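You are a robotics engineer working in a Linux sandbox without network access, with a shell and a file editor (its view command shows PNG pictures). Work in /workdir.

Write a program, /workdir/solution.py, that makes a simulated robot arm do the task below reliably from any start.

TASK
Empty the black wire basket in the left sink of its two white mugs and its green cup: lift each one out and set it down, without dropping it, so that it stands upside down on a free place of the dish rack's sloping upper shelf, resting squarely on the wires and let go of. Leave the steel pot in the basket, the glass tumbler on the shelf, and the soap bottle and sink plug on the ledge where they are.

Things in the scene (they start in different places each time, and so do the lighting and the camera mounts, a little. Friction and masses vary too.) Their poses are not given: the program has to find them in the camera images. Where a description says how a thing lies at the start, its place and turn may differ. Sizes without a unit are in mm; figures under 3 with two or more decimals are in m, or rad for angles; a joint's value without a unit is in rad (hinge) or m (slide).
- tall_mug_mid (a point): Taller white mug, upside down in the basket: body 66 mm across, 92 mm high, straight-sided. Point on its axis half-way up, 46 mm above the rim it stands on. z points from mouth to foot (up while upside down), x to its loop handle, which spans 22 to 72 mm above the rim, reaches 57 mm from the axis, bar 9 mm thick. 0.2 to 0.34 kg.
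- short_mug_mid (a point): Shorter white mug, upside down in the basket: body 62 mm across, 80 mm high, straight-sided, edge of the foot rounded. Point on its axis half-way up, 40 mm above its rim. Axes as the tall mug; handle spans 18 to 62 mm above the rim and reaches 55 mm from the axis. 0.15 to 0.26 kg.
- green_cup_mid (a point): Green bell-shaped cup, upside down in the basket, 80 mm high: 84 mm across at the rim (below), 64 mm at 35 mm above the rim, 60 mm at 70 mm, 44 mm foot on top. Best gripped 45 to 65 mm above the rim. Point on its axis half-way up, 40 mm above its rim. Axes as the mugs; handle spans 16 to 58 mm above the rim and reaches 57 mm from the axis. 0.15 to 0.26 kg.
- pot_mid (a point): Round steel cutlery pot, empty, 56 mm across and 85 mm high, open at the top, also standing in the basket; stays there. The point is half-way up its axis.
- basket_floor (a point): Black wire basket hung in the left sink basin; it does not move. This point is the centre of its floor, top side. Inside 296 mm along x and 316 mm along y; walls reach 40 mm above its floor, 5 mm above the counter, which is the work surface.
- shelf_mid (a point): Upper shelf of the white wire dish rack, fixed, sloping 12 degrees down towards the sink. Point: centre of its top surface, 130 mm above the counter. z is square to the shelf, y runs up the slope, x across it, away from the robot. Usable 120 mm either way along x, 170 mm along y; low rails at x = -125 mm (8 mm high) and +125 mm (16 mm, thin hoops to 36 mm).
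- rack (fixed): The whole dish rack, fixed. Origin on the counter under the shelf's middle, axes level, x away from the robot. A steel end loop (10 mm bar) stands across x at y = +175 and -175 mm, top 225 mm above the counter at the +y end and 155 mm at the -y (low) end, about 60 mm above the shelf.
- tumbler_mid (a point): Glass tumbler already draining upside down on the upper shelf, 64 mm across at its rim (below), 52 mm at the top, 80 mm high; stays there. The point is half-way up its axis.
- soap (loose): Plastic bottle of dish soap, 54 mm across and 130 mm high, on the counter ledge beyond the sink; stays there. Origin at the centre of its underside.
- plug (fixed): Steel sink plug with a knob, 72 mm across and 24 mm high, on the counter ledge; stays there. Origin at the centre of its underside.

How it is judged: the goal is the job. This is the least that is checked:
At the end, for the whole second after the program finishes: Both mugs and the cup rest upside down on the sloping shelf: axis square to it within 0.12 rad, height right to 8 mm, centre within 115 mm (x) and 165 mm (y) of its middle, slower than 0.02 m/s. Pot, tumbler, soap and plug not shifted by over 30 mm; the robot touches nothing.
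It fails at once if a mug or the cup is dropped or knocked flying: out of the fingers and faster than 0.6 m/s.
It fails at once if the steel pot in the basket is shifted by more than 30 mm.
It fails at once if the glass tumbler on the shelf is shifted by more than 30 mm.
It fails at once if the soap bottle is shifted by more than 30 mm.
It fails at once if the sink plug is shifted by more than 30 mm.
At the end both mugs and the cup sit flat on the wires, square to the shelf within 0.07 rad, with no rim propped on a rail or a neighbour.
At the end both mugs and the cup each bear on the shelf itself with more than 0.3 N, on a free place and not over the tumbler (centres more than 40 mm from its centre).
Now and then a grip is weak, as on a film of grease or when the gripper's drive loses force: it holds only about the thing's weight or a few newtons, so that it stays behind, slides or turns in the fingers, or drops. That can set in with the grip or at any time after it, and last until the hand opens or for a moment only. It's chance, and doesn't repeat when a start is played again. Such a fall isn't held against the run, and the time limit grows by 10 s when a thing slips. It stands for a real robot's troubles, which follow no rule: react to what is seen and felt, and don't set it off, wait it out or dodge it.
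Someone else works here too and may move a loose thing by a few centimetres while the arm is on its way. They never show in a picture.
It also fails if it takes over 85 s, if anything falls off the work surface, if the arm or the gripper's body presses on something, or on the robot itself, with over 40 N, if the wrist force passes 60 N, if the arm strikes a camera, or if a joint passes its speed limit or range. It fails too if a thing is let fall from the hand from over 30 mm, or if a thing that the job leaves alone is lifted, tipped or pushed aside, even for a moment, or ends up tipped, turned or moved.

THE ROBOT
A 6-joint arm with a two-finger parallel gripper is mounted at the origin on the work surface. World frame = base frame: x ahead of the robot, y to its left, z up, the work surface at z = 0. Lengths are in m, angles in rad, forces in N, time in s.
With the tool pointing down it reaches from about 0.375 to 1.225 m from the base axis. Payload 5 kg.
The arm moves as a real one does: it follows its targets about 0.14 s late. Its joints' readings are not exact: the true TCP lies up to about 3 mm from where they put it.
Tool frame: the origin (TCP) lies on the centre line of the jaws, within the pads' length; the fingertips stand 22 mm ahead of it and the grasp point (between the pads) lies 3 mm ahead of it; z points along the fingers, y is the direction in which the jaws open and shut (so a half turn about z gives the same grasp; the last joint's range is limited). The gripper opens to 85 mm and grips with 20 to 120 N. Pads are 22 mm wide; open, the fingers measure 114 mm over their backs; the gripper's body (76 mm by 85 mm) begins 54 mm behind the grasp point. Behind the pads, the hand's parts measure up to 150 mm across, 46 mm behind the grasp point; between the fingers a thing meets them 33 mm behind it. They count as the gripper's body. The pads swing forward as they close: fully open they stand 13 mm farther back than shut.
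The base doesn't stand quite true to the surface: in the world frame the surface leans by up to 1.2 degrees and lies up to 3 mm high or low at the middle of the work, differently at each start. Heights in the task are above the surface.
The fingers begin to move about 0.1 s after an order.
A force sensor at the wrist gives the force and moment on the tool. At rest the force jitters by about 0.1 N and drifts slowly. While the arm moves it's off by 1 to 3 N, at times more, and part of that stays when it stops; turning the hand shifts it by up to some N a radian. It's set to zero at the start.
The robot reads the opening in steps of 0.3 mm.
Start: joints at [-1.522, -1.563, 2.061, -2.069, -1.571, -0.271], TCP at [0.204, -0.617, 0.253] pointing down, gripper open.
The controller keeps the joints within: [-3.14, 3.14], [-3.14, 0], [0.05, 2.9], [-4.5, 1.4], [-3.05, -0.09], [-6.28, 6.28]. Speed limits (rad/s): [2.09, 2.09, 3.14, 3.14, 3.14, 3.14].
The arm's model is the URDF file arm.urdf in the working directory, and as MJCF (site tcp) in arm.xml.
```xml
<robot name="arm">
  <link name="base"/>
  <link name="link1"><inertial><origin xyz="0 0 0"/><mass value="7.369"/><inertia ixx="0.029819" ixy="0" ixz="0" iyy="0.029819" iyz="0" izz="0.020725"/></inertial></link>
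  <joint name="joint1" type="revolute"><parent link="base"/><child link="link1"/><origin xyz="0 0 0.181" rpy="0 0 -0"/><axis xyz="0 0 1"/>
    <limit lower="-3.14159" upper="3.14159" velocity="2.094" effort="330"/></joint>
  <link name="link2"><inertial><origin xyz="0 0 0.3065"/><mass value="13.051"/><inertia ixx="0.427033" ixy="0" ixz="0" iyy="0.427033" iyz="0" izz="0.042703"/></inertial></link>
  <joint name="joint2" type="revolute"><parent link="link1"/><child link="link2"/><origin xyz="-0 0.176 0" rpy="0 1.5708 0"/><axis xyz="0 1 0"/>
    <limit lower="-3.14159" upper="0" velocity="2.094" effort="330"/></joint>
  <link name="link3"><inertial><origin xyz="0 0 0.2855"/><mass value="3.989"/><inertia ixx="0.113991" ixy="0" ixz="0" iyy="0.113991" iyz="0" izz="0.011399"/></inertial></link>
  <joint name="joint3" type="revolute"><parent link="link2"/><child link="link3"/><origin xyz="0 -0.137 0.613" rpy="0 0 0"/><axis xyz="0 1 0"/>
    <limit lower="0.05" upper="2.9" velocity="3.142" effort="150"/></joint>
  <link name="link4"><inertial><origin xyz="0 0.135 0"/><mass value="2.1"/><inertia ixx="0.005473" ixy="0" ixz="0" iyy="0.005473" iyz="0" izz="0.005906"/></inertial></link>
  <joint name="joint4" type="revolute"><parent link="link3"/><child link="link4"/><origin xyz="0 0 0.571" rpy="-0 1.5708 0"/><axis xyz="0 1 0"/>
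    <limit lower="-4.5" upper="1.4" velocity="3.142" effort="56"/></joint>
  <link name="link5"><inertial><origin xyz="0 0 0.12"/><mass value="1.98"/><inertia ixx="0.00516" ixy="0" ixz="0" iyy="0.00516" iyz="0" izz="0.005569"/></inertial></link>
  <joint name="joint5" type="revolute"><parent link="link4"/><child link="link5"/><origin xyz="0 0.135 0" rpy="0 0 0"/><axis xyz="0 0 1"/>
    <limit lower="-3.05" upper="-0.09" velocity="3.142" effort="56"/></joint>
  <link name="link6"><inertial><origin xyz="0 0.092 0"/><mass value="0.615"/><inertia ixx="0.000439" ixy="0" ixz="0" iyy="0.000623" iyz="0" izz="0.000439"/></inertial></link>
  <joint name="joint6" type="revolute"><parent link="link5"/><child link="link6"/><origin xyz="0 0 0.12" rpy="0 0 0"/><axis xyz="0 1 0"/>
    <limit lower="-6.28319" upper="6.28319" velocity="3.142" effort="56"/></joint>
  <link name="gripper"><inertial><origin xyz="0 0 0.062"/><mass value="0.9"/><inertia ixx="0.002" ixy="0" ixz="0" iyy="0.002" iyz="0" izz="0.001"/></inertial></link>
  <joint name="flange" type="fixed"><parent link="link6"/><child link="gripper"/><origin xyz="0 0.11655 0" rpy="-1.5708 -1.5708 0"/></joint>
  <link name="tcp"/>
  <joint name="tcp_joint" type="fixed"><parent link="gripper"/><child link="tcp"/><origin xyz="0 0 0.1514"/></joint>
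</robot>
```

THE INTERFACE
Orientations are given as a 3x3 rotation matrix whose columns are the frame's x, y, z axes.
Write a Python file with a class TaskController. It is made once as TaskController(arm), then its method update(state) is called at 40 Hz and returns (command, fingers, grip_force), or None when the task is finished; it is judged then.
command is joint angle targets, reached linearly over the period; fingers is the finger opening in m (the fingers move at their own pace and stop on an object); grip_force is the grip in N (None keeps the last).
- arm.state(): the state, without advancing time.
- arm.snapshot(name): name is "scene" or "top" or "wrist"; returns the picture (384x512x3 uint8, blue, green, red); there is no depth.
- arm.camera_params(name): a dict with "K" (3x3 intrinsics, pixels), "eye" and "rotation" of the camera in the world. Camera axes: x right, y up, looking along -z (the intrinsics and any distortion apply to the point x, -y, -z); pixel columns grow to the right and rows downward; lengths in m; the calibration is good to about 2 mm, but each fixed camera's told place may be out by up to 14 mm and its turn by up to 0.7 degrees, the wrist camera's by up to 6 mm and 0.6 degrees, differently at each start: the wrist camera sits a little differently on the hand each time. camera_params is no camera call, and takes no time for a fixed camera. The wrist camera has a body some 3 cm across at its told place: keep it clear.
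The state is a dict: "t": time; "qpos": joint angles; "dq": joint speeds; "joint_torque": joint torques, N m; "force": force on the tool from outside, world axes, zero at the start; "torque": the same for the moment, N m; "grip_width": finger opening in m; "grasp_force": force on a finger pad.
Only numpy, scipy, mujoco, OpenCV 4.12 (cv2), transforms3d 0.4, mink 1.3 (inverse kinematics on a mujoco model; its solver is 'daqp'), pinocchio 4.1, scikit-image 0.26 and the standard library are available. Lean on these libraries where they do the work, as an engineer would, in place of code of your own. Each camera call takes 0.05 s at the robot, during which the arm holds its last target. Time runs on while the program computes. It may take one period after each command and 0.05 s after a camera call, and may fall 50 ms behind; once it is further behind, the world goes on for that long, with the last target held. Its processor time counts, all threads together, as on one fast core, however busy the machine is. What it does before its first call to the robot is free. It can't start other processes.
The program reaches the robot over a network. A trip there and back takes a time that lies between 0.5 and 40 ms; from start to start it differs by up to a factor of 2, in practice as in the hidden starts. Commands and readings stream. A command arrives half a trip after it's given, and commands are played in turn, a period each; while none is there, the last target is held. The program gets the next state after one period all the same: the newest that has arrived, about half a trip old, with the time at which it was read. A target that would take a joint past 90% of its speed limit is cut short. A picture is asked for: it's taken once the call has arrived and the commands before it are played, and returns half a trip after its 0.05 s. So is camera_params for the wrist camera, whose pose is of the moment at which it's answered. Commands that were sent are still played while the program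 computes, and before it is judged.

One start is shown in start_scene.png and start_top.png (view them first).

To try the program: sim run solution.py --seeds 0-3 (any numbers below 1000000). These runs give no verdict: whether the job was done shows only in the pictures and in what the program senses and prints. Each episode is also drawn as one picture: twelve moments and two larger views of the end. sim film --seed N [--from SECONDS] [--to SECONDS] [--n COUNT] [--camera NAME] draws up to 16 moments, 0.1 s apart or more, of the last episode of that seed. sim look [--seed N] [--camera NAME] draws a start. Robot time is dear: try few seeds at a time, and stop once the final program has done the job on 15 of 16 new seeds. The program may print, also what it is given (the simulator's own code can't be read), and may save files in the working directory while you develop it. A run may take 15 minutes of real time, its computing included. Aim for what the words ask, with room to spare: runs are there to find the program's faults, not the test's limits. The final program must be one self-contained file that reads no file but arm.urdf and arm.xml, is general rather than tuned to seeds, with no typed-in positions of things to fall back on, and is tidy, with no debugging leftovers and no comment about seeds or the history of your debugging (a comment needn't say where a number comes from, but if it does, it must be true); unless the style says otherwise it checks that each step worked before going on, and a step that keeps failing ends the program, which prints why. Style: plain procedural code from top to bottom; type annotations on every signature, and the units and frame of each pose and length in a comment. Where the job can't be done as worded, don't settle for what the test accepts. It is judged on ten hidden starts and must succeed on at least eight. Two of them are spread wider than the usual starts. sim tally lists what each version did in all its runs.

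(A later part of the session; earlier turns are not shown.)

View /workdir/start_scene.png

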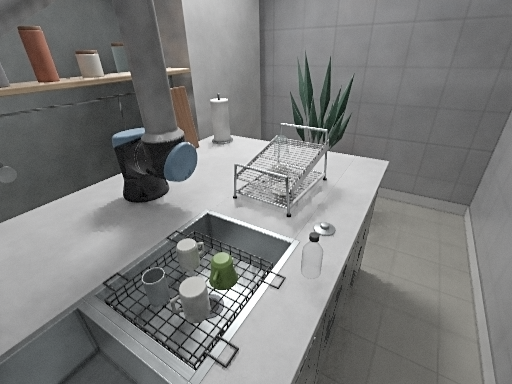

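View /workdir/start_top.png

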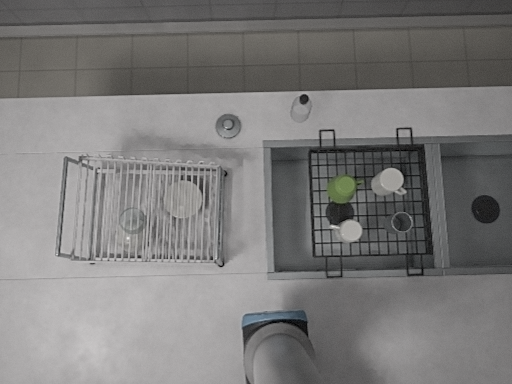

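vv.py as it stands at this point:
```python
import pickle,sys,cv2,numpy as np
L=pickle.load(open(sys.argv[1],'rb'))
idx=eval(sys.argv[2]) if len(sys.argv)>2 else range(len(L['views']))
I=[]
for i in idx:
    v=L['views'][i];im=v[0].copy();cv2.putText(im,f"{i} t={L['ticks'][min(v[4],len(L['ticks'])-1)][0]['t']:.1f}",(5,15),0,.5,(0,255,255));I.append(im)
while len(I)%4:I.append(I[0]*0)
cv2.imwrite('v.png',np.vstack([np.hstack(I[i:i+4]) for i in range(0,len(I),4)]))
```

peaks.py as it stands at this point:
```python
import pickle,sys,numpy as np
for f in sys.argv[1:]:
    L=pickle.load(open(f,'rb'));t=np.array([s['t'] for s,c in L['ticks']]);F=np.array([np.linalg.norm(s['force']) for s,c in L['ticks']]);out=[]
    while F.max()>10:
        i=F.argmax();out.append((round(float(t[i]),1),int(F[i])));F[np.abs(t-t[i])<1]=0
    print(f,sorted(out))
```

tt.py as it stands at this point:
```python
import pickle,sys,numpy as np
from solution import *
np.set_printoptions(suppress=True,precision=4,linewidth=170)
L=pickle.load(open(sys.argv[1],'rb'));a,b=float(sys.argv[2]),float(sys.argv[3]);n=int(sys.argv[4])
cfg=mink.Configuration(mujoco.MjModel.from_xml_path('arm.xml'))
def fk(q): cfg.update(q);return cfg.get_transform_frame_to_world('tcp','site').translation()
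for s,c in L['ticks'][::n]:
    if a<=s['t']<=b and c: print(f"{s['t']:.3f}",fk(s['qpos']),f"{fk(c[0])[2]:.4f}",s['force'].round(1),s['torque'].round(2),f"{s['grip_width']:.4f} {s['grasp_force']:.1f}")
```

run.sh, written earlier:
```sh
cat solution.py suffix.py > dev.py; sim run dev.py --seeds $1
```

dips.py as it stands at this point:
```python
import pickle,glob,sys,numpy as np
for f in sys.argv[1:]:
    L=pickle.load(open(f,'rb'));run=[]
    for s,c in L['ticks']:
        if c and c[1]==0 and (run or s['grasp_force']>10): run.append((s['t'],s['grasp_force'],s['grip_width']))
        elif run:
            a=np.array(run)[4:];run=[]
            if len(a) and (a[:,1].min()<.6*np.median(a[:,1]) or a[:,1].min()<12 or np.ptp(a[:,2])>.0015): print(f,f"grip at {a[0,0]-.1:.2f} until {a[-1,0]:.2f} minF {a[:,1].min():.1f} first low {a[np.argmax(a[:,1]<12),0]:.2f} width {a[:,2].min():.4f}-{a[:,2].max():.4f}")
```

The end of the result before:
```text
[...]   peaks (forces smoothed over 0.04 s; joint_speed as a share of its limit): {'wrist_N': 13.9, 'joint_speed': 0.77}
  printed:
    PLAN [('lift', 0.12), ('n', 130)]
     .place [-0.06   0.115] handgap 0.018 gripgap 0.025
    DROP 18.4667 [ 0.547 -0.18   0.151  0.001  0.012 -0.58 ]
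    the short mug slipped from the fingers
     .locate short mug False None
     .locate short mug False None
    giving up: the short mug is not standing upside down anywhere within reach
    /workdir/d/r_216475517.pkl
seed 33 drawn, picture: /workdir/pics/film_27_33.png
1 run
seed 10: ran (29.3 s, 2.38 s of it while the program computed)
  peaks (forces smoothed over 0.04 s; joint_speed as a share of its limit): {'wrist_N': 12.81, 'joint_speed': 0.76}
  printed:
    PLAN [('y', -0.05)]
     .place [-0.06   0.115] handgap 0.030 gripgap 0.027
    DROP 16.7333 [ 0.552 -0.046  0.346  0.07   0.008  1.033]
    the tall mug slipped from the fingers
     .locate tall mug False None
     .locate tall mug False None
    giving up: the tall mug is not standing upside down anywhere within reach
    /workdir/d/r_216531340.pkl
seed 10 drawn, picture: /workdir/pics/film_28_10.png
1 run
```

```bash
cd /workdir; python vv.py d/r_216475517.pkl 'range(8,16)'; cp v.png v_a.png; python vv.py d/r_216531340.pkl 'range(8,15)'; python -c "
import cv2,numpy as np
cv2.imwrite('v.png',np.vstack([cv2.imread('v_a.png'),cv2.imread('v.png')]))"
```

View /workdir/v.png

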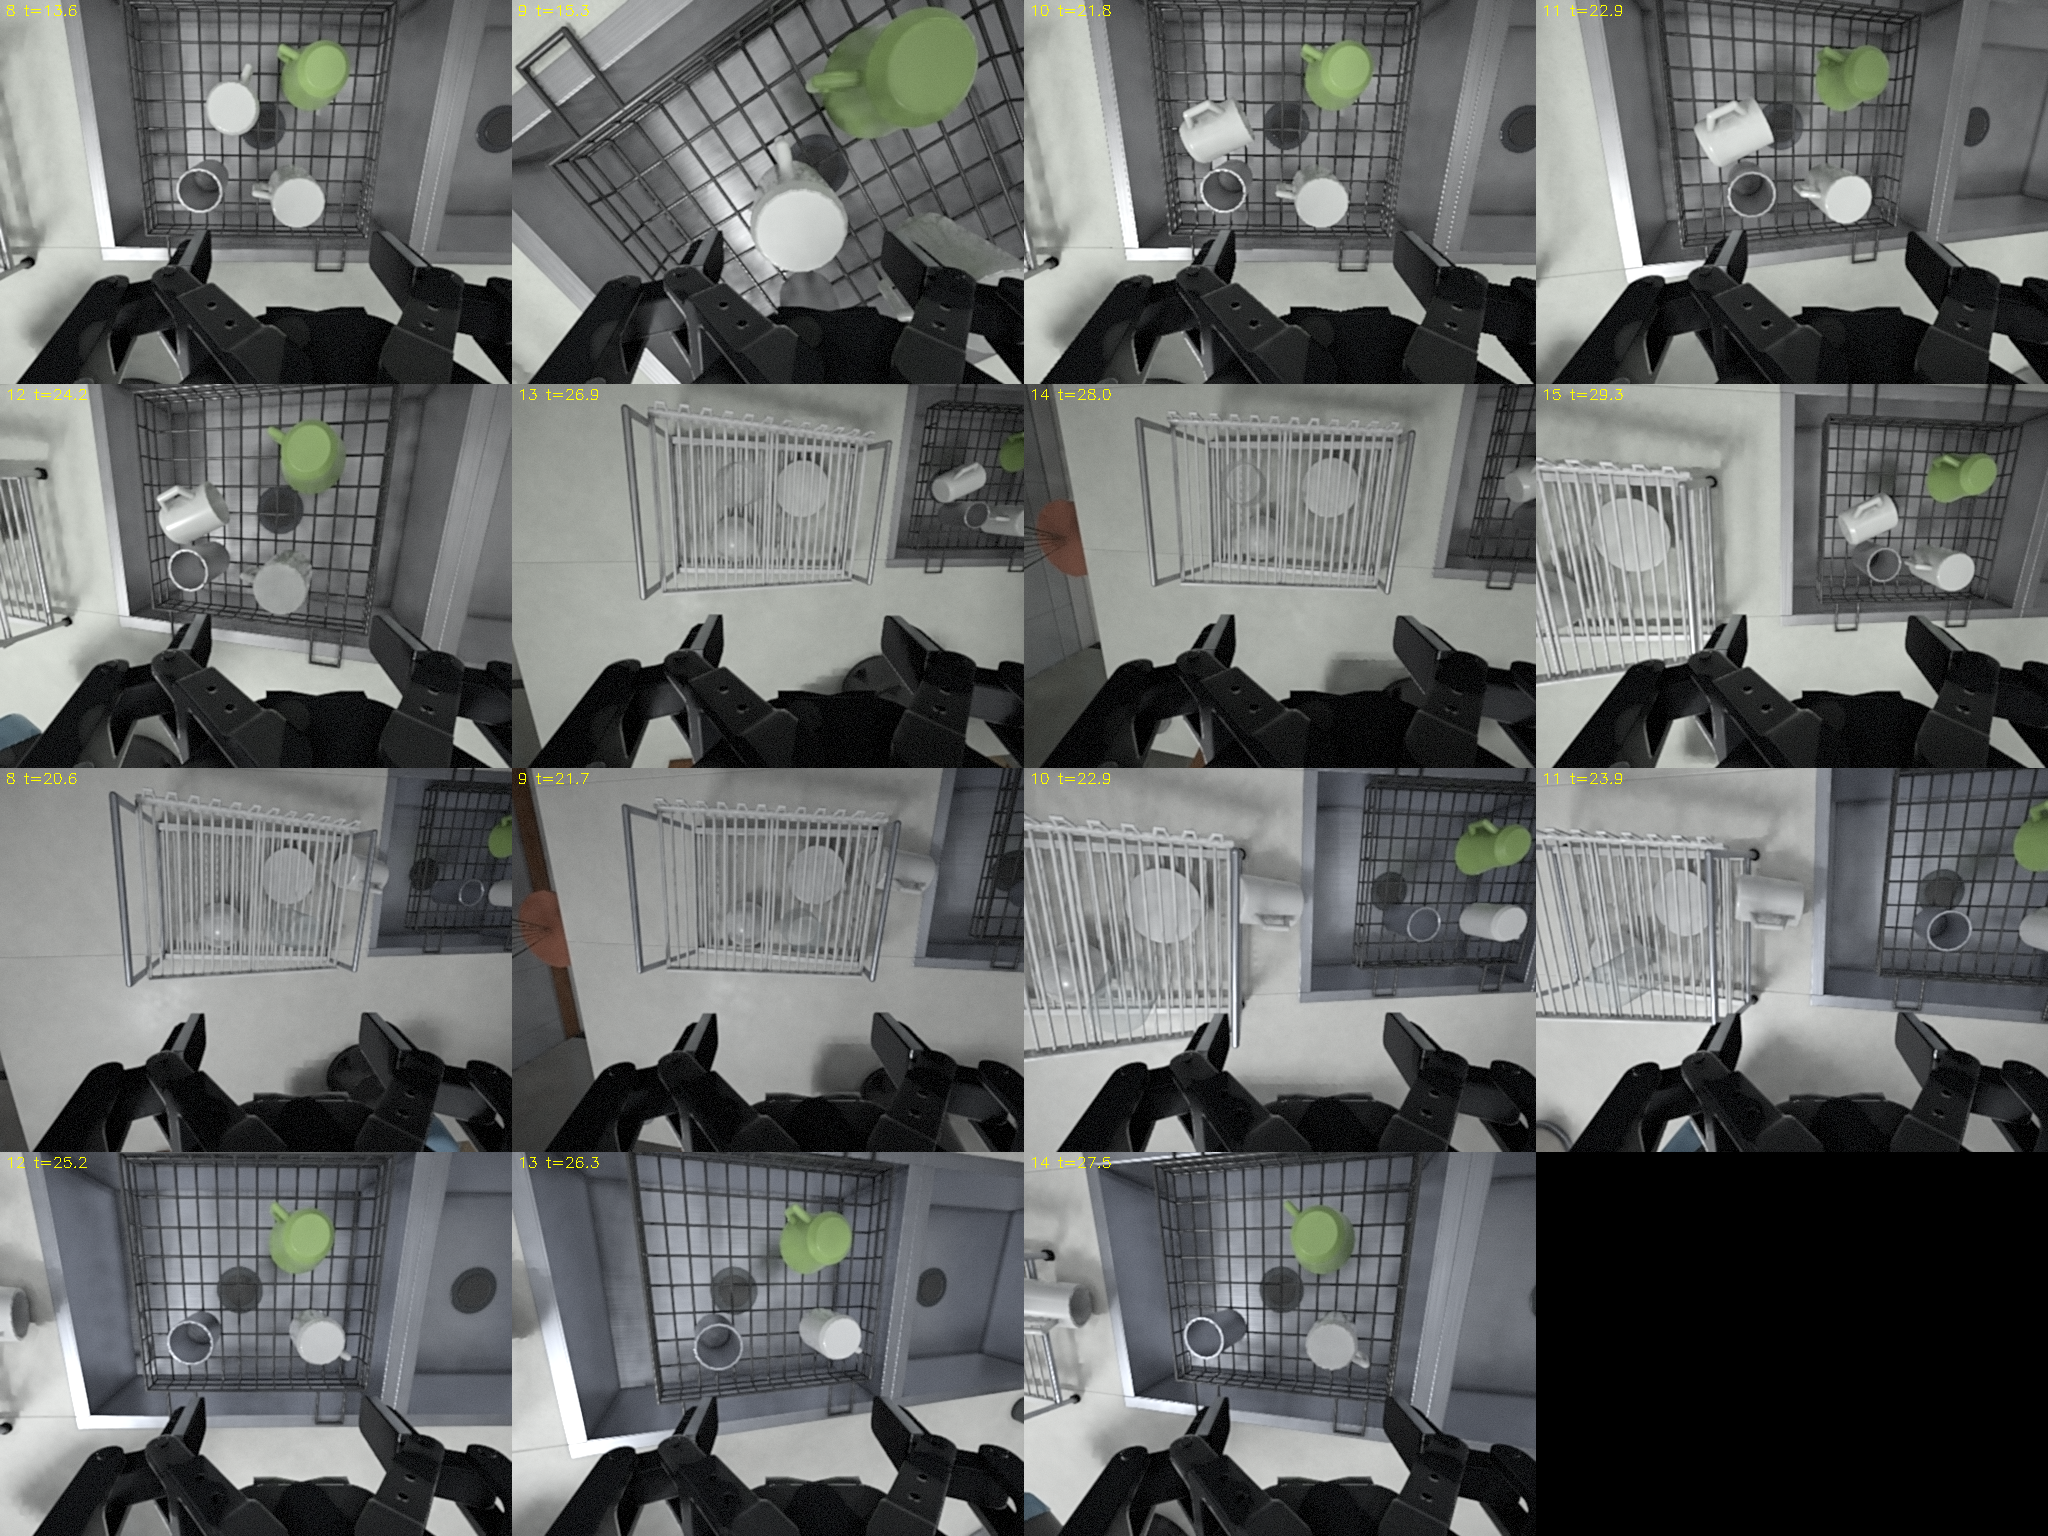

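```bash
cd /workdir; mkdir -p d/old; mv d/r_* d/old/; sed -i 's/a\[:,1\].min()<.6\*np.median(a\[:,1\]) or a\[:,1\].min()<12 or np.ptp(a\[:,2\])>.0015/a[:,1].min()<14 or a[25:,1].min(initial=99)<33 or np.ptp(a[:,2])>.002/' dips.py; sh run.sh 100-107 | grep -v '\.place'; python dips.py d/r_*; python peaks.py d/r_*
```

```text
seed 100: ran (57.75 s, 2.17 s of it while the program computed)
  peaks (forces smoothed over 0.04 s; joint_speed as a share of its limit): {'wrist_N': 28.83, 'joint_speed': 0.75}
  printed:
     .cal [-0.0001 -0.0017 -0.0034 -0.0004 -0.0011 -0.0043] True [[-0.002, -0.002], [0.0, -0.004]]
     .rack [0.514 0.267 0.065] 0.115
    /workdir/d/r_216582987.pkl
     .down green cup True z=-2.4mm t=22.6
     .down short mug True z=-2.7mm t=39.1
     .down tall mug True z=-1.6mm t=53.8
    both mugs and the cup stand on the shelf
    /workdir/d/r_216662073.pkl
seed 101: ran (60.45 s, 2.22 s of it while the program computed)
  peaks (forces smoothed over 0.04 s; joint_speed as a share of its limit): {'wrist_N': 28.25, 'joint_speed': 0.73}
  printed:
     .cal [-0.0013 -0.0015 -0.0021  0.0012  0.0006  0.0001] True [[-0.002, -0.002], [-0.002, -0.004]]
     .rack [0.5   0.358 0.072] 0.112
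     .down green cup True z=-0.4mm t=22.4
     .down short mug True z=-1.8mm t=39.1
     .down tall mug True z=-0.9mm t=56.4
    both mugs and the cup stand on the shelf
    /workdir/d/r_216661873.pkl
seed 102: ran (60.83 s, 2.12 s of it while the program computed)
  peaks (forces smoothed over 0.04 s; joint_speed as a share of its limit): {'wrist_N': 32.0, 'joint_speed': 0.74}
  printed:
     .cal [-0.001   0.0031 -0.005  -0.0024 -0.0008 -0.0033] True [[0.012, 0.0], [0.008, 0.002]]
     .rack [0.604 0.204 0.016] 0.125
    the grip on the tall mug is weak: putting it back
     .down tall mug True z=11.9mm t=17.2
     .down tall mug True z=-0.2mm t=28.4
     .down short mug True z=0.3mm t=42.4
     .down green cup True z=0.5mm t=56.6
    both mugs and the cup stand on the shelf
    /workdir/d/r_216676586.pkl
seed 103: ran (55.58 s, 2.23 s of it while the program computed)
  peaks (forces smoothed over 0.04 s; joint_speed as a share of its limit): {'wrist_N': 26.69, 'joint_speed': 0.74}
  printed:
     .cal [-0.0035 -0.0014 -0.0024  0.0018 -0.0015 -0.0015] True [[0.0, -0.004], [0.002, -0.006]]
     .rack [ 0.589  0.243 -0.033] 0.123
     .down green cup True z=-2.4mm t=21.8
     .down short mug True z=1.1mm t=36.4
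     .down tall mug True z=-2.0mm t=51.5
     .locate tall mug True [0.003  0.0013 0.    ]
    both mugs and the cup stand on the shelf
    /workdir/d/r_216656475.pkl
seed 104: ran (54.83 s, 2.01 s of it while the program computed)
  peaks (forces smoothed over 0.04 s; joint_speed as a share of its limit): {'wrist_N': 25.42, 'joint_speed': 0.68}
  printed:
     .cal [ 0.0005 -0.0022 -0.0023 -0.0036 -0.0015 -0.0026] True [[0.0, 0.0], [0.0, 0.0]]
     .rack [ 0.537  0.231 -0.001] 0.114
     .down short mug True z=-3.8mm t=21.4
     .locate short mug True [0.0033 0.0008 0.    ]
     .down green cup True z=-4.2mm t=35.8
     .down tall mug True z=-4.6mm t=50.8
    both mugs and the cup stand on the shelf
    /workdir/d/r_216757786.pkl
seed 105: ran (68.44 s, 2.04 s of it while the program computed)
  peaks (forces smoothed over 0.04 s; joint_speed as a share of its limit): {'wrist_N': 25.51, 'joint_speed': 0.7}
  printed:
     .cal [-0.0047  0.0019 -0.0023 -0.0024 -0.0006  0.0005] True [[0.002, -0.002], [0.008, -0.004]]
     .rack [ 0.459  0.293 -0.069] 0.124
     .down short mug True z=-3.7mm t=22.3
     .down tall mug True z=-3.3mm t=37.5
    the grip on the green cup is weak: putting it back
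     .down green cup True z=0.1mm t=47.8
    the grip on the green cup is weak: putting it back
     .down green cup True z=0.1mm t=53.5
     .down green cup True z=-3.0mm t=64.5
    both mugs and the cup stand on the shelf
    /workdir/d/r_216794381.pkl
seed 106: ran (64.32 s, 1.99 s of it while the program computed)
  peaks (forces smoothed over 0.04 s; joint_speed as a share of its limit): {'wrist_N': 24.75, 'joint_speed': 0.75}
  printed:
     .cal [-0.0014  0.0015 -0.0028 -0.0031  0.0049  0.0005] True [[0.0, 0.0], [0.0, 0.002]]
     .rack [ 0.488  0.277 -0.127] 0.117
     .down short mug True z=-2.7mm t=22.0
    the grip on the tall mug is weak: putting it back
     .down tall mug True z=0.1mm t=32.0
     .down tall mug True z=-3.7mm t=44.1
     .locate tall mug True [ 0.0031  0.0004 -0.    ]
     .down green cup True z=-2.8mm t=59.6
    both mugs and the cup stand on the shelf
    /workdir/d/r_216782590.pkl
seed 107: ran (56.22 s, 2.29 s of it while the program computed)
  peaks (forces smoothed over 0.04 s; joint_speed as a share of its limit): {'wrist_N': 19.54, 'joint_speed': 0.67}
  printed:
     .cal [-0.0022  0.0015 -0.0043 -0.0048  0.0051 -0.0004] True [[0.0, 0.0], [0.002, 0.002]]
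     .rack [0.542 0.246 0.093] 0.114
     .down tall mug True z=-2.3mm t=21.6
     .down green cup True z=-2.9mm t=37.3
     .down short mug True z=-3.3mm t=52.3
    both mugs and the cup stand on the shelf
    /workdir/d/r_216783564.pkl
seed 100 drawn, picture: /workdir/pics/film_36_100.png
seed 101 drawn, picture: /workdir/pics/film_36_101.png
seed 102 drawn, picture: /workdir/pics/film_36_102.png
seed 103 drawn, picture: /workdir/pics/film_36_103.png
seed 104 drawn, picture: /workdir/pics/film_36_104.png
seed 105 drawn, picture: /workdir/pics/film_36_105.png
seed 106 drawn, picture: /workdir/pics/film_36_106.png
seed 107 drawn, picture: /workdir/pics/film_36_107.png
8 run
d/r_216676586.pkl grip at 14.49 until 17.14 minF 4.1 first low 14.94 width 0.0628-0.0663
d/r_216782590.pkl grip at 31.40 until 32.02 minF 8.6 first low 31.68 width 0.0633-0.0644
d/r_216794381.pkl grip at 46.77 until 47.75 minF 3.5 first low 46.98 width 0.0612-0.0614
d/r_216794381.pkl grip at 52.81 until 53.43 minF 6.7 first low 53.03 width 0.0609-0.0614
d/r_216582987.pkl [(14.8, 45)]
d/r_216656475.pkl [(15.0, 40), (21.6, 17), (30.2, 35), (36.2, 25), (45.0, 25), (51.3, 19)]
d/r_216661873.pkl [(15.5, 32), (22.2, 18), (38.9, 14), (50.3, 11), (56.2, 15)]
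d/r_216662073.pkl [(14.8, 45), (22.4, 18), (32.3, 26), (38.9, 12), (47.5, 30), (53.6, 13)]
d/r_216676586.pkl [(14.5, 14), (16.0, 32), (17.0, 41), (22.2, 16), (28.2, 16), (36.7, 28), (42.2, 12), (50.8, 44), (56.4, 14)]
d/r_216757786.pkl [(14.4, 12), (21.3, 10), (29.7, 28), (35.6, 21), (44.4, 19), (50.6, 17)]
d/r_216782590.pkl [(15.4, 28), (21.9, 16), (31.4, 20), (37.1, 21), (43.9, 21), (52.9, 42), (59.4, 20)]
d/r_216783564.pkl [(15.1, 29), (21.4, 13), (30.3, 37), (37.1, 13), (45.8, 29), (52.1, 16)]
d/r_216794381.pkl [(14.8, 15), (22.2, 15), (31.2, 19), (37.3, 15), (46.8, 21), (52.8, 18), (58.7, 29), (64.4, 19)]
```

```bash
cd /workdir; python tt.py d/r_216794381.pkl 46.7 47.8 2; echo; python tt.py d/r_216794381.pkl 52.75 53.5 2; echo; python tt.py d/r_216782590.pkl 31.35 32.1 2; echo;  python tt.py d/r_216676586.pkl 14.5 17.2 3; echo; python tt.py d/r_216662073.pkl 14.65 15.3 1
```

```text
46.700 [ 0.4822 -0.0859  0.0292] 0.0291 [-0.5 -1.   0.9] [-0.21  0.12 -0.01] 0.0663 0.4
46.750 [ 0.4822 -0.0859  0.0292] 0.0291 [-0.1 -1.   0.7] [-0.14  0.08 -0.01] 0.0633 0.3
46.800 [ 0.4824 -0.086   0.0293] 0.0291 [-8.   2.6 19.3] [ 0.73  2.42 -0.01] 0.0617 17.7
46.850 [ 0.4824 -0.086   0.0294] 0.0291 [-7.1  1.7 16.4] [ 0.48  2.09 -0.  ] 0.0614 18.2
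46.900 [ 0.4823 -0.086   0.0294] 0.0291 [-6.8  1.4 15.6] [ 0.42  2.   -0.01] 0.0614 18.4
46.950 [ 0.4823 -0.086   0.0294] 0.0291 [-6.7  1.4 15.3] [ 0.41  1.98 -0.  ] 0.0614 18.5
47.000 [ 0.4823 -0.0859  0.0293] 0.0294 [-0.1 -0.6  2.2] [-0.02  0.02  0.02] 0.0612 10.3
47.050 [ 0.4823 -0.0859  0.0293] 0.0308 [-0.1 -0.5  2.2] [-0.03  0.05  0.01] 0.0612 10.4
47.100 [ 0.4823 -0.0859  0.0293] 0.0308 [ 0.3 -0.6 -0.1] [-0.02 -0.08 -0.  ] 0.0614 6.1
47.150 [ 0.4822 -0.0859  0.0295] 0.0308 [ 0.3 -0.6  0.1] [ 0.05 -0.01  0.01] 0.0614 5.5
47.200 [ 0.4822 -0.0858  0.03  ] 0.0308 [-0.4 -0.3  0.1] [0.03 0.   0.01] 0.0614 4.5
47.250 [ 0.4822 -0.0859  0.0304] 0.0308 [-0.2 -0.2 -0.2] [ 0.02 -0.    0.  ] 0.0614 3.8
47.300 [ 0.4823 -0.0859  0.0306] 0.0308 [-0.2  0.  -0.3] [0.01 0.   0.  ] 0.0614 3.5
47.350 [ 0.4823 -0.0859  0.0307] 0.0304 [-0.1  0.  -0.2] [ 0.02 -0.04  0.01] 0.0614 4.6
47.400 [ 0.4823 -0.0859  0.0308] 0.0300 [-0.2  0.1 -0. ] [ 0.02 -0.01  0.01] 0.0614 5.3
47.450 [ 0.4823 -0.0859  0.0307] 0.0295 [-0.4  0.   1. ] [0.02 0.05 0.  ] 0.0614 5.5
47.500 [ 0.4823 -0.0859  0.0305] 0.0291 [-0.4  0.2  1.2] [-0.    0.04  0.01] 0.0614 5.9
47.550 [ 0.4823 -0.0859  0.0302] 0.0291 [-0.7  0.   1.5] [-0.02  0.01 -0.  ] 0.0614 6.6
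47.600 [ 0.4823 -0.0859  0.0299] 0.0291 [-0.6 -0.2  1.8] [-0.02  0.   -0.  ] 0.0614 7.3
47.650 [ 0.4823 -0.0859  0.0296] 0.0291 [-0.7 -0.1  1.9] [-0.01  0.01  0.  ] 0.0614 8.0
47.700 [ 0.4823 -0.0859  0.0294] 0.0291 [-0.5 -0.1  1.6] [-0.03 -0.02  0.01] 0.0614 5.6
47.750 [ 0.4823 -0.0859  0.0293] 0.0291 [-0.3  0.1  1.4] [-0.02  0.    0.01] 0.0614 5.8
47.800 [ 0.4823 -0.0859  0.0292] 0.0291 [-0.2  0.1  1.3] [-0.04 -0.    0.01] 0.0614 5.5

52.783 [ 0.4822 -0.0858  0.0291] 0.0291 [-0.1  0.   0.2] [-0.  0.  0.] 0.0620 0.1
52.833 [ 0.4823 -0.0859  0.0293] 0.0291 [-5.9  3.  14.2] [ 0.88  1.73 -0.02] 0.0609 18.7
52.883 [ 0.4823 -0.0859  0.0293] 0.0291 [-4.9  2.6 12.2] [ 0.7   1.43 -0.01] 0.0609 19.1
52.933 [ 0.4823 -0.0859  0.0293] 0.0291 [-4.7  2.3 11.8] [ 0.65  1.38 -0.02] 0.0609 19.2
52.983 [ 0.4824 -0.0859  0.0293] 0.0292 [-1.   0.3  3.8] [0.07 0.26 0.03] 0.0609 22.4
53.033 [ 0.4823 -0.0859  0.0293] 0.0299 [-0.1  0.   0.2] [-0.   -0.05  0.02] 0.0612 11.9
53.083 [ 0.4823 -0.0859  0.0292] 0.0299 [ 0.3 -0.1  1.2] [-0.02 -0.06  0.02] 0.0614 8.5
53.133 [ 0.4823 -0.0859  0.0293] 0.0295 [0.3 0.1 0. ] [ 0.04 -0.08  0.01] 0.0614 7.4
53.183 [ 0.4823 -0.0859  0.0295] 0.0291 [0.3 0.2 0. ] [ 0.05 -0.03  0.02] 0.0614 6.9
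53.233 [ 0.4823 -0.0859  0.0296] 0.0291 [0.2 0.  0.2] [ 0.04 -0.01  0.02] 0.0614 6.7
53.283 [ 0.4823 -0.0859  0.0295] 0.0291 [0.  0.  1.6] [0.04 0.03 0.  ] 0.0614 7.0
53.333 [ 0.4823 -0.0859  0.0294] 0.0291 [0.1 0.1 1.5] [ 0.03 -0.01  0.01] 0.0614 7.3
53.383 [ 0.4823 -0.0859  0.0293] 0.0291 [-0.3  0.1  1.8] [ 0.04 -0.01 -0.  ] 0.0614 7.5
53.433 [ 0.4823 -0.0859  0.0293] 0.0291 [-0.   0.1  1.8] [0.04 0.   0.01] 0.0614 7.6
53.483 [ 0.4823 -0.0859  0.0292] 0.0291 [-0.   0.   1.6] [ 0.02 -0.01  0.01] 0.0614 7.2

31.375 [ 0.5831 -0.3496  0.0346] 0.0346 [ 0.4 -2.5  1.3] [-0.78 -0.24 -0.  ] 0.0658 1.5
31.425 [ 0.5833 -0.3497  0.0348] 0.0346 [-2.2  1.   6.2] [0.45 0.55 0.02] 0.0644 20.9
31.475 [ 0.5832 -0.3497  0.0348] 0.0346 [-1.7  0.6  5.3] [0.26 0.34 0.02] 0.0644 20.9
31.525 [ 0.5832 -0.3497  0.0348] 0.0346 [-1.6  0.6  5.4] [0.25 0.34 0.02] 0.0644 20.9
31.575 [ 0.5832 -0.3497  0.0348] 0.0346 [-1.5  0.6  5.3] [0.24 0.33 0.02] 0.0644 20.9
31.625 [ 0.5832 -0.3496  0.0348] 0.0346 [-1.3 -0.6  1.4] [-0.16  0.12 -0.02] 0.0633 24.6
31.675 [ 0.5832 -0.3496  0.0347] 0.0346 [-0.6 -0.9  0.2] [-0.26 -0.03 -0.01] 0.0636 11.2
31.725 [ 0.5831 -0.3496  0.0347] 0.0346 [-0.6 -0.7  0.3] [-0.23 -0.02 -0.01] 0.0636 9.0
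31.775 [ 0.5831 -0.3496  0.0347] 0.0346 [-0.5 -0.8  0.5] [-0.23 -0.03 -0.01] 0.0636 8.7
31.825 [ 0.5831 -0.3496  0.0347] 0.0346 [-0.5 -0.8  0.2] [-0.24 -0.03 -0.02] 0.0636 8.7
31.875 [ 0.5831 -0.3496  0.0347] 0.0346 [-0.6 -0.6  0.4] [-0.23 -0.02 -0.02] 0.0636 8.7
31.925 [ 0.5831 -0.3496  0.0347] 0.0346 [-0.6 -0.6  0.6] [-0.21  0.   -0.02] 0.0636 8.6
31.975 [ 0.5831 -0.3496  0.0347] 0.0346 [-0.7 -0.6  0.7] [-0.2   0.01 -0.01] 0.0636 8.6
32.025 [ 0.5831 -0.3496  0.0347] 0.0346 [-0.7 -0.6  0.6] [-0.2   0.01 -0.02] 0.0636 8.6
32.075 [ 0.5831 -0.3496  0.0347] 0.0346 [-0.8 -0.6  0.6] [-0.2   0.01 -0.01] 0.0636 8.6

14.517 [ 0.5976 -0.2544  0.0294] 0.0292 [-2.2  1.8  6.4] [0.56 0.74 0.03] 0.0663 20.6
14.592 [ 0.5975 -0.2544  0.0294] 0.0292 [-1.7  1.3  5.4] [0.39 0.53 0.03] 0.0663 20.8
14.667 [ 0.5976 -0.2544  0.0294] 0.0292 [-0.   0.5  2.2] [ 0.14  0.05 -0.03] 0.0661 22.3
14.742 [ 0.5975 -0.2544  0.0294] 0.0294 [-0.2  0.4  2.5] [ 0.13  0.06 -0.04] 0.0661 22.4
14.817 [ 0.5975 -0.2544  0.0294] 0.0321 [0.2 0.3 1.8] [ 0.09 -0.01 -0.04] 0.0661 22.4
14.892 [ 0.5974 -0.2543  0.0297] 0.0397 [-0.  -0.1 -2. ] [ 0.01 -0.01 -0.01] 0.0663 20.2
14.967 [ 0.5972 -0.2542  0.0321] 0.0482 [ 0.2 -1.1 -2. ] [-0.14 -0.06 -0.03] 0.0658 4.1
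15.042 [ 0.5972 -0.2543  0.0384] 0.0482 [ 1.1  0.2 -0.4] [ 0.08  0.07 -0.02] 0.0636 9.1
15.117 [ 0.5975 -0.2545  0.0443] 0.0482 [ 0.   0.8 -1.6] [-0.03 -0.01  0.  ] 0.0628 58.9
15.192 [ 0.5975 -0.2546  0.0469] 0.0482 [ 0.5 -0.2 -1.3] [-0.02  0.01  0.  ] 0.0628 58.9
15.267 [ 0.5974 -0.2545  0.0477] 0.0482 [-0.2  0.2 -2.1] [-0.02  0.02  0.  ] 0.0628 58.9
15.342 [ 0.5974 -0.2545  0.048 ] 0.0479 [-0.2  0.  -1.9] [-0.02  0.01 -0.01] 0.0628 58.9
15.417 [ 0.5973 -0.2545  0.048 ] 0.0467 [-0.  -0.  -1.8] [-0.02  0.01  0.  ] 0.0628 58.9
15.492 [ 0.5973 -0.2545  0.0477] 0.0456 [-0.2 -0.3 -2. ] [-0.02  0.01 -0.  ] 0.0628 58.9
15.567 [ 0.5973 -0.2545  0.0469] 0.0445 [ 0.1 -0.2 -1.5] [-0.01  0.01 -0.01] 0.0628 58.9
15.642 [ 0.5973 -0.2544  0.0459] 0.0434 [ 0.4  0.4 -2.2] [-0.03  0.    0.  ] 0.0628 58.9
15.717 [ 0.5973 -0.2544  0.0448] 0.0423 [ 0.2  0.6 -2.1] [-0.02  0.02  0.  ] 0.0628 58.9
15.792 [ 0.5973 -0.2544  0.0437] 0.0412 [ 0.3  0.1 -1.8] [-0.03  0.01  0.  ] 0.0628 58.9
15.867 [ 0.5973 -0.2544  0.0426] 0.0401 [ 0.5 -0.  -1.8] [-0.03  0.    0.  ] 0.0628 58.9
15.942 [ 0.5973 -0.2544  0.0414] 0.0389 [ 0.1  0.3 -1.7] [-0.02  0.    0.01] 0.0628 58.9
16.017 [ 0.5976 -0.2546  0.0409] 0.0411 [-12.4   8.3  36.8] [3.09 3.88 0.22] 0.0628 63.7
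16.092 [ 0.5976 -0.2546  0.0412] 0.0411 [ 0.5 -0.4  0.9] [-0.11 -0.07  0.01] 0.0628 59.3
16.167 [ 0.5976 -0.2546  0.0412] 0.0411 [ 0.8 -0.4  0.1] [-0.13 -0.2  -0.  ] 0.0628 59.2
16.242 [ 0.5975 -0.2546  0.0412] 0.0416 [ 0.8 -0.2  0.4] [-0.14 -0.21 -0.01] 0.0628 59.2
16.317 [ 0.5975 -0.2545  0.0412] 0.0431 [ 0.2 -0.1 -1.2] [-0.06 -0.09 -0.  ] 0.0628 59.1
16.392 [ 0.5973 -0.2544  0.0415] 0.0440 [ 0.4  0.3 -1.8] [-0.02  0.01  0.  ] 0.0628 59.0
16.467 [ 0.5973 -0.2544  0.0425] 0.0441 [ 0.3  0.  -1.8] [-0.02  0.01 -0.  ] 0.0628 59.0
16.542 [ 0.5973 -0.2544  0.0434] 0.0441 [-0.1  0.3 -1.6] [-0.02  0.01  0.  ] 0.0628 59.0
16.617 [ 0.5973 -0.2544  0.0438] 0.0433 [ 0.2  0.3 -1.9] [-0.03  0.01 -0.  ] 0.0628 59.0
16.692 [ 0.5973 -0.2544  0.0438] 0.0422 [ 0.3  0.  -1.8] [-0.02  0.01  0.  ] 0.0628 59.0
16.767 [ 0.5973 -0.2544  0.0433] 0.0411 [ 0.3  0.1 -1.9] [-0.03  0.01  0.  ] 0.0628 59.0
16.842 [ 0.5973 -0.2544  0.0424] 0.0400 [-0.  -0.  -1.8] [-0.02  0.01 -0.  ] 0.0628 59.0
16.917 [ 0.5973 -0.2544  0.0414] 0.0389 [ 0.5  0.3 -2.2] [-0.02  0.    0.  ] 0.0628 59.0
16.992 [ 0.5976 -0.2546  0.0409] 0.0410 [-13.3   8.5  38.1] [3.3  4.09 0.23] 0.0628 64.0
17.067 [ 0.5977 -0.2546  0.0411] 0.0410 [ 0.3 -0.2  1.7] [-0.03 -0.01  0.01] 0.0628 59.4
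17.142 [ 0.5976 -0.2546  0.0412] 0.0410 [ 1.1 -0.6  0.6] [-0.16 -0.25 -0.02] 0.0628 59.3

14.658 [ 0.4724 -0.2553  0.0266] 0.0263 [-4.4  4.2 15.9] [1.11 1.27 0.07] 0.0614 18.4
14.683 [ 0.4724 -0.2553  0.0267] 0.0263 [-4.1  4.  15. ] [1.02 1.19 0.07] 0.0614 18.6
14.708 [ 0.4724 -0.2553  0.0267] 0.0263 [-3.8  3.9 14.5] [0.99 1.15 0.08] 0.0614 18.7
14.733 [ 0.4724 -0.2553  0.0267] 0.0263 [-3.8  3.7 14.3] [0.95 1.12 0.07] 0.0614 18.8
14.758 [ 0.4724 -0.2553  0.0267] 0.0263 [-3.6  3.8 14.1] [0.93 1.11 0.07] 0.0614 18.8
14.783 [ 0.4724 -0.2553  0.0267] 0.0263 [-3.7  3.6 14.3] [0.94 1.1  0.07] 0.0614 18.8
14.808 [ 0.4724 -0.2553  0.0267] 0.0263 [-3.7  3.8 14. ] [0.92 1.11 0.08] 0.0614 18.8
14.833 [ 0.4724 -0.2553  0.0267] 0.0265 [-10.5  10.1  43.2] [3.03 3.33 0.19] 0.0606 41.9
14.858 [ 0.4725 -0.2554  0.0268] 0.0270 [-9.4  9.3 30.8] [2.66 2.76 0.04] 0.0606 42.0
14.883 [ 0.4725 -0.2554  0.0269] 0.0278 [-8.5  8.1 27.9] [2.25 2.51 0.05] 0.0606 42.7
14.908 [ 0.4725 -0.2554  0.0269] 0.0292 [-7.8  7.5 26. ] [2.06 2.31 0.04] 0.0606 43.1
14.933 [ 0.4725 -0.2554  0.0269] 0.0311 [-6.5  6.2 22.1] [1.7  1.9  0.06] 0.0606 43.9
14.958 [ 0.4724 -0.2553  0.027 ] 0.0336 [-3.3  3.7 12.7] [0.88 0.97 0.07] 0.0603 45.7
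14.983 [ 0.4724 -0.2553  0.0272] 0.0368 [ 0.   0.2 -2.4] [-0.08 -0.11 -0.  ] 0.0603 49.0
15.008 [ 0.4723 -0.2552  0.0276] 0.0407 [-0.8  1.  -3.3] [ 0.02 -0.02 -0.01] 0.0603 48.8
15.033 [ 0.4721 -0.255   0.0282] 0.0454 [-0.6  1.  -3.5] [ 0.02 -0.01  0.01] 0.0603 48.8
15.058 [ 0.472  -0.2549  0.0293] 0.0508 [-0.4  0.9 -3.3] [ 0.02 -0.01  0.  ] 0.0603 48.8
15.083 [ 0.472  -0.2549  0.0309] 0.0570 [-1.2 -0.2 -3.6] [ 0.02 -0.02  0.  ] 0.0603 48.9
15.108 [ 0.472  -0.2548  0.033 ] 0.0639 [ 0.   0.3 -4.2] [ 0.02 -0.02  0.01] 0.0603 48.9
15.133 [ 0.472  -0.2548  0.0358] 0.0715 [-0.2 -0.4 -3.9] [ 0.   -0.03  0.01] 0.0603 48.9
15.158 [ 0.472  -0.2548  0.0391] 0.0797 [-1.1 -1.  -4. ] [ 0.01 -0.02  0.  ] 0.0603 48.9
15.183 [ 0.472  -0.2548  0.0431] 0.0886 [-0.6 -0.2 -4.1] [ 0.01 -0.01  0.01] 0.0603 48.9
15.208 [ 0.4721 -0.2549  0.0478] 0.0981 [-0.7 -0.4 -4.6] [ 0.01 -0.03  0.01] 0.0603 48.9
15.233 [ 0.4721 -0.2549  0.0532] 0.1081 [ 0.2 -0.4 -5.2] [ 0.02 -0.03 -0.  ] 0.0603 48.9
15.258 [ 0.4722 -0.255   0.0593] 0.1186 [ 0.5 -0.9 -4.6] [ 0.01 -0.02 -0.  ] 0.0603 48.9
15.283 [ 0.4723 -0.2551  0.066 ] 0.1294 [ 0.9 -0.5 -4.8] [ 0.01 -0.02  0.  ] 0.0603 48.9
```

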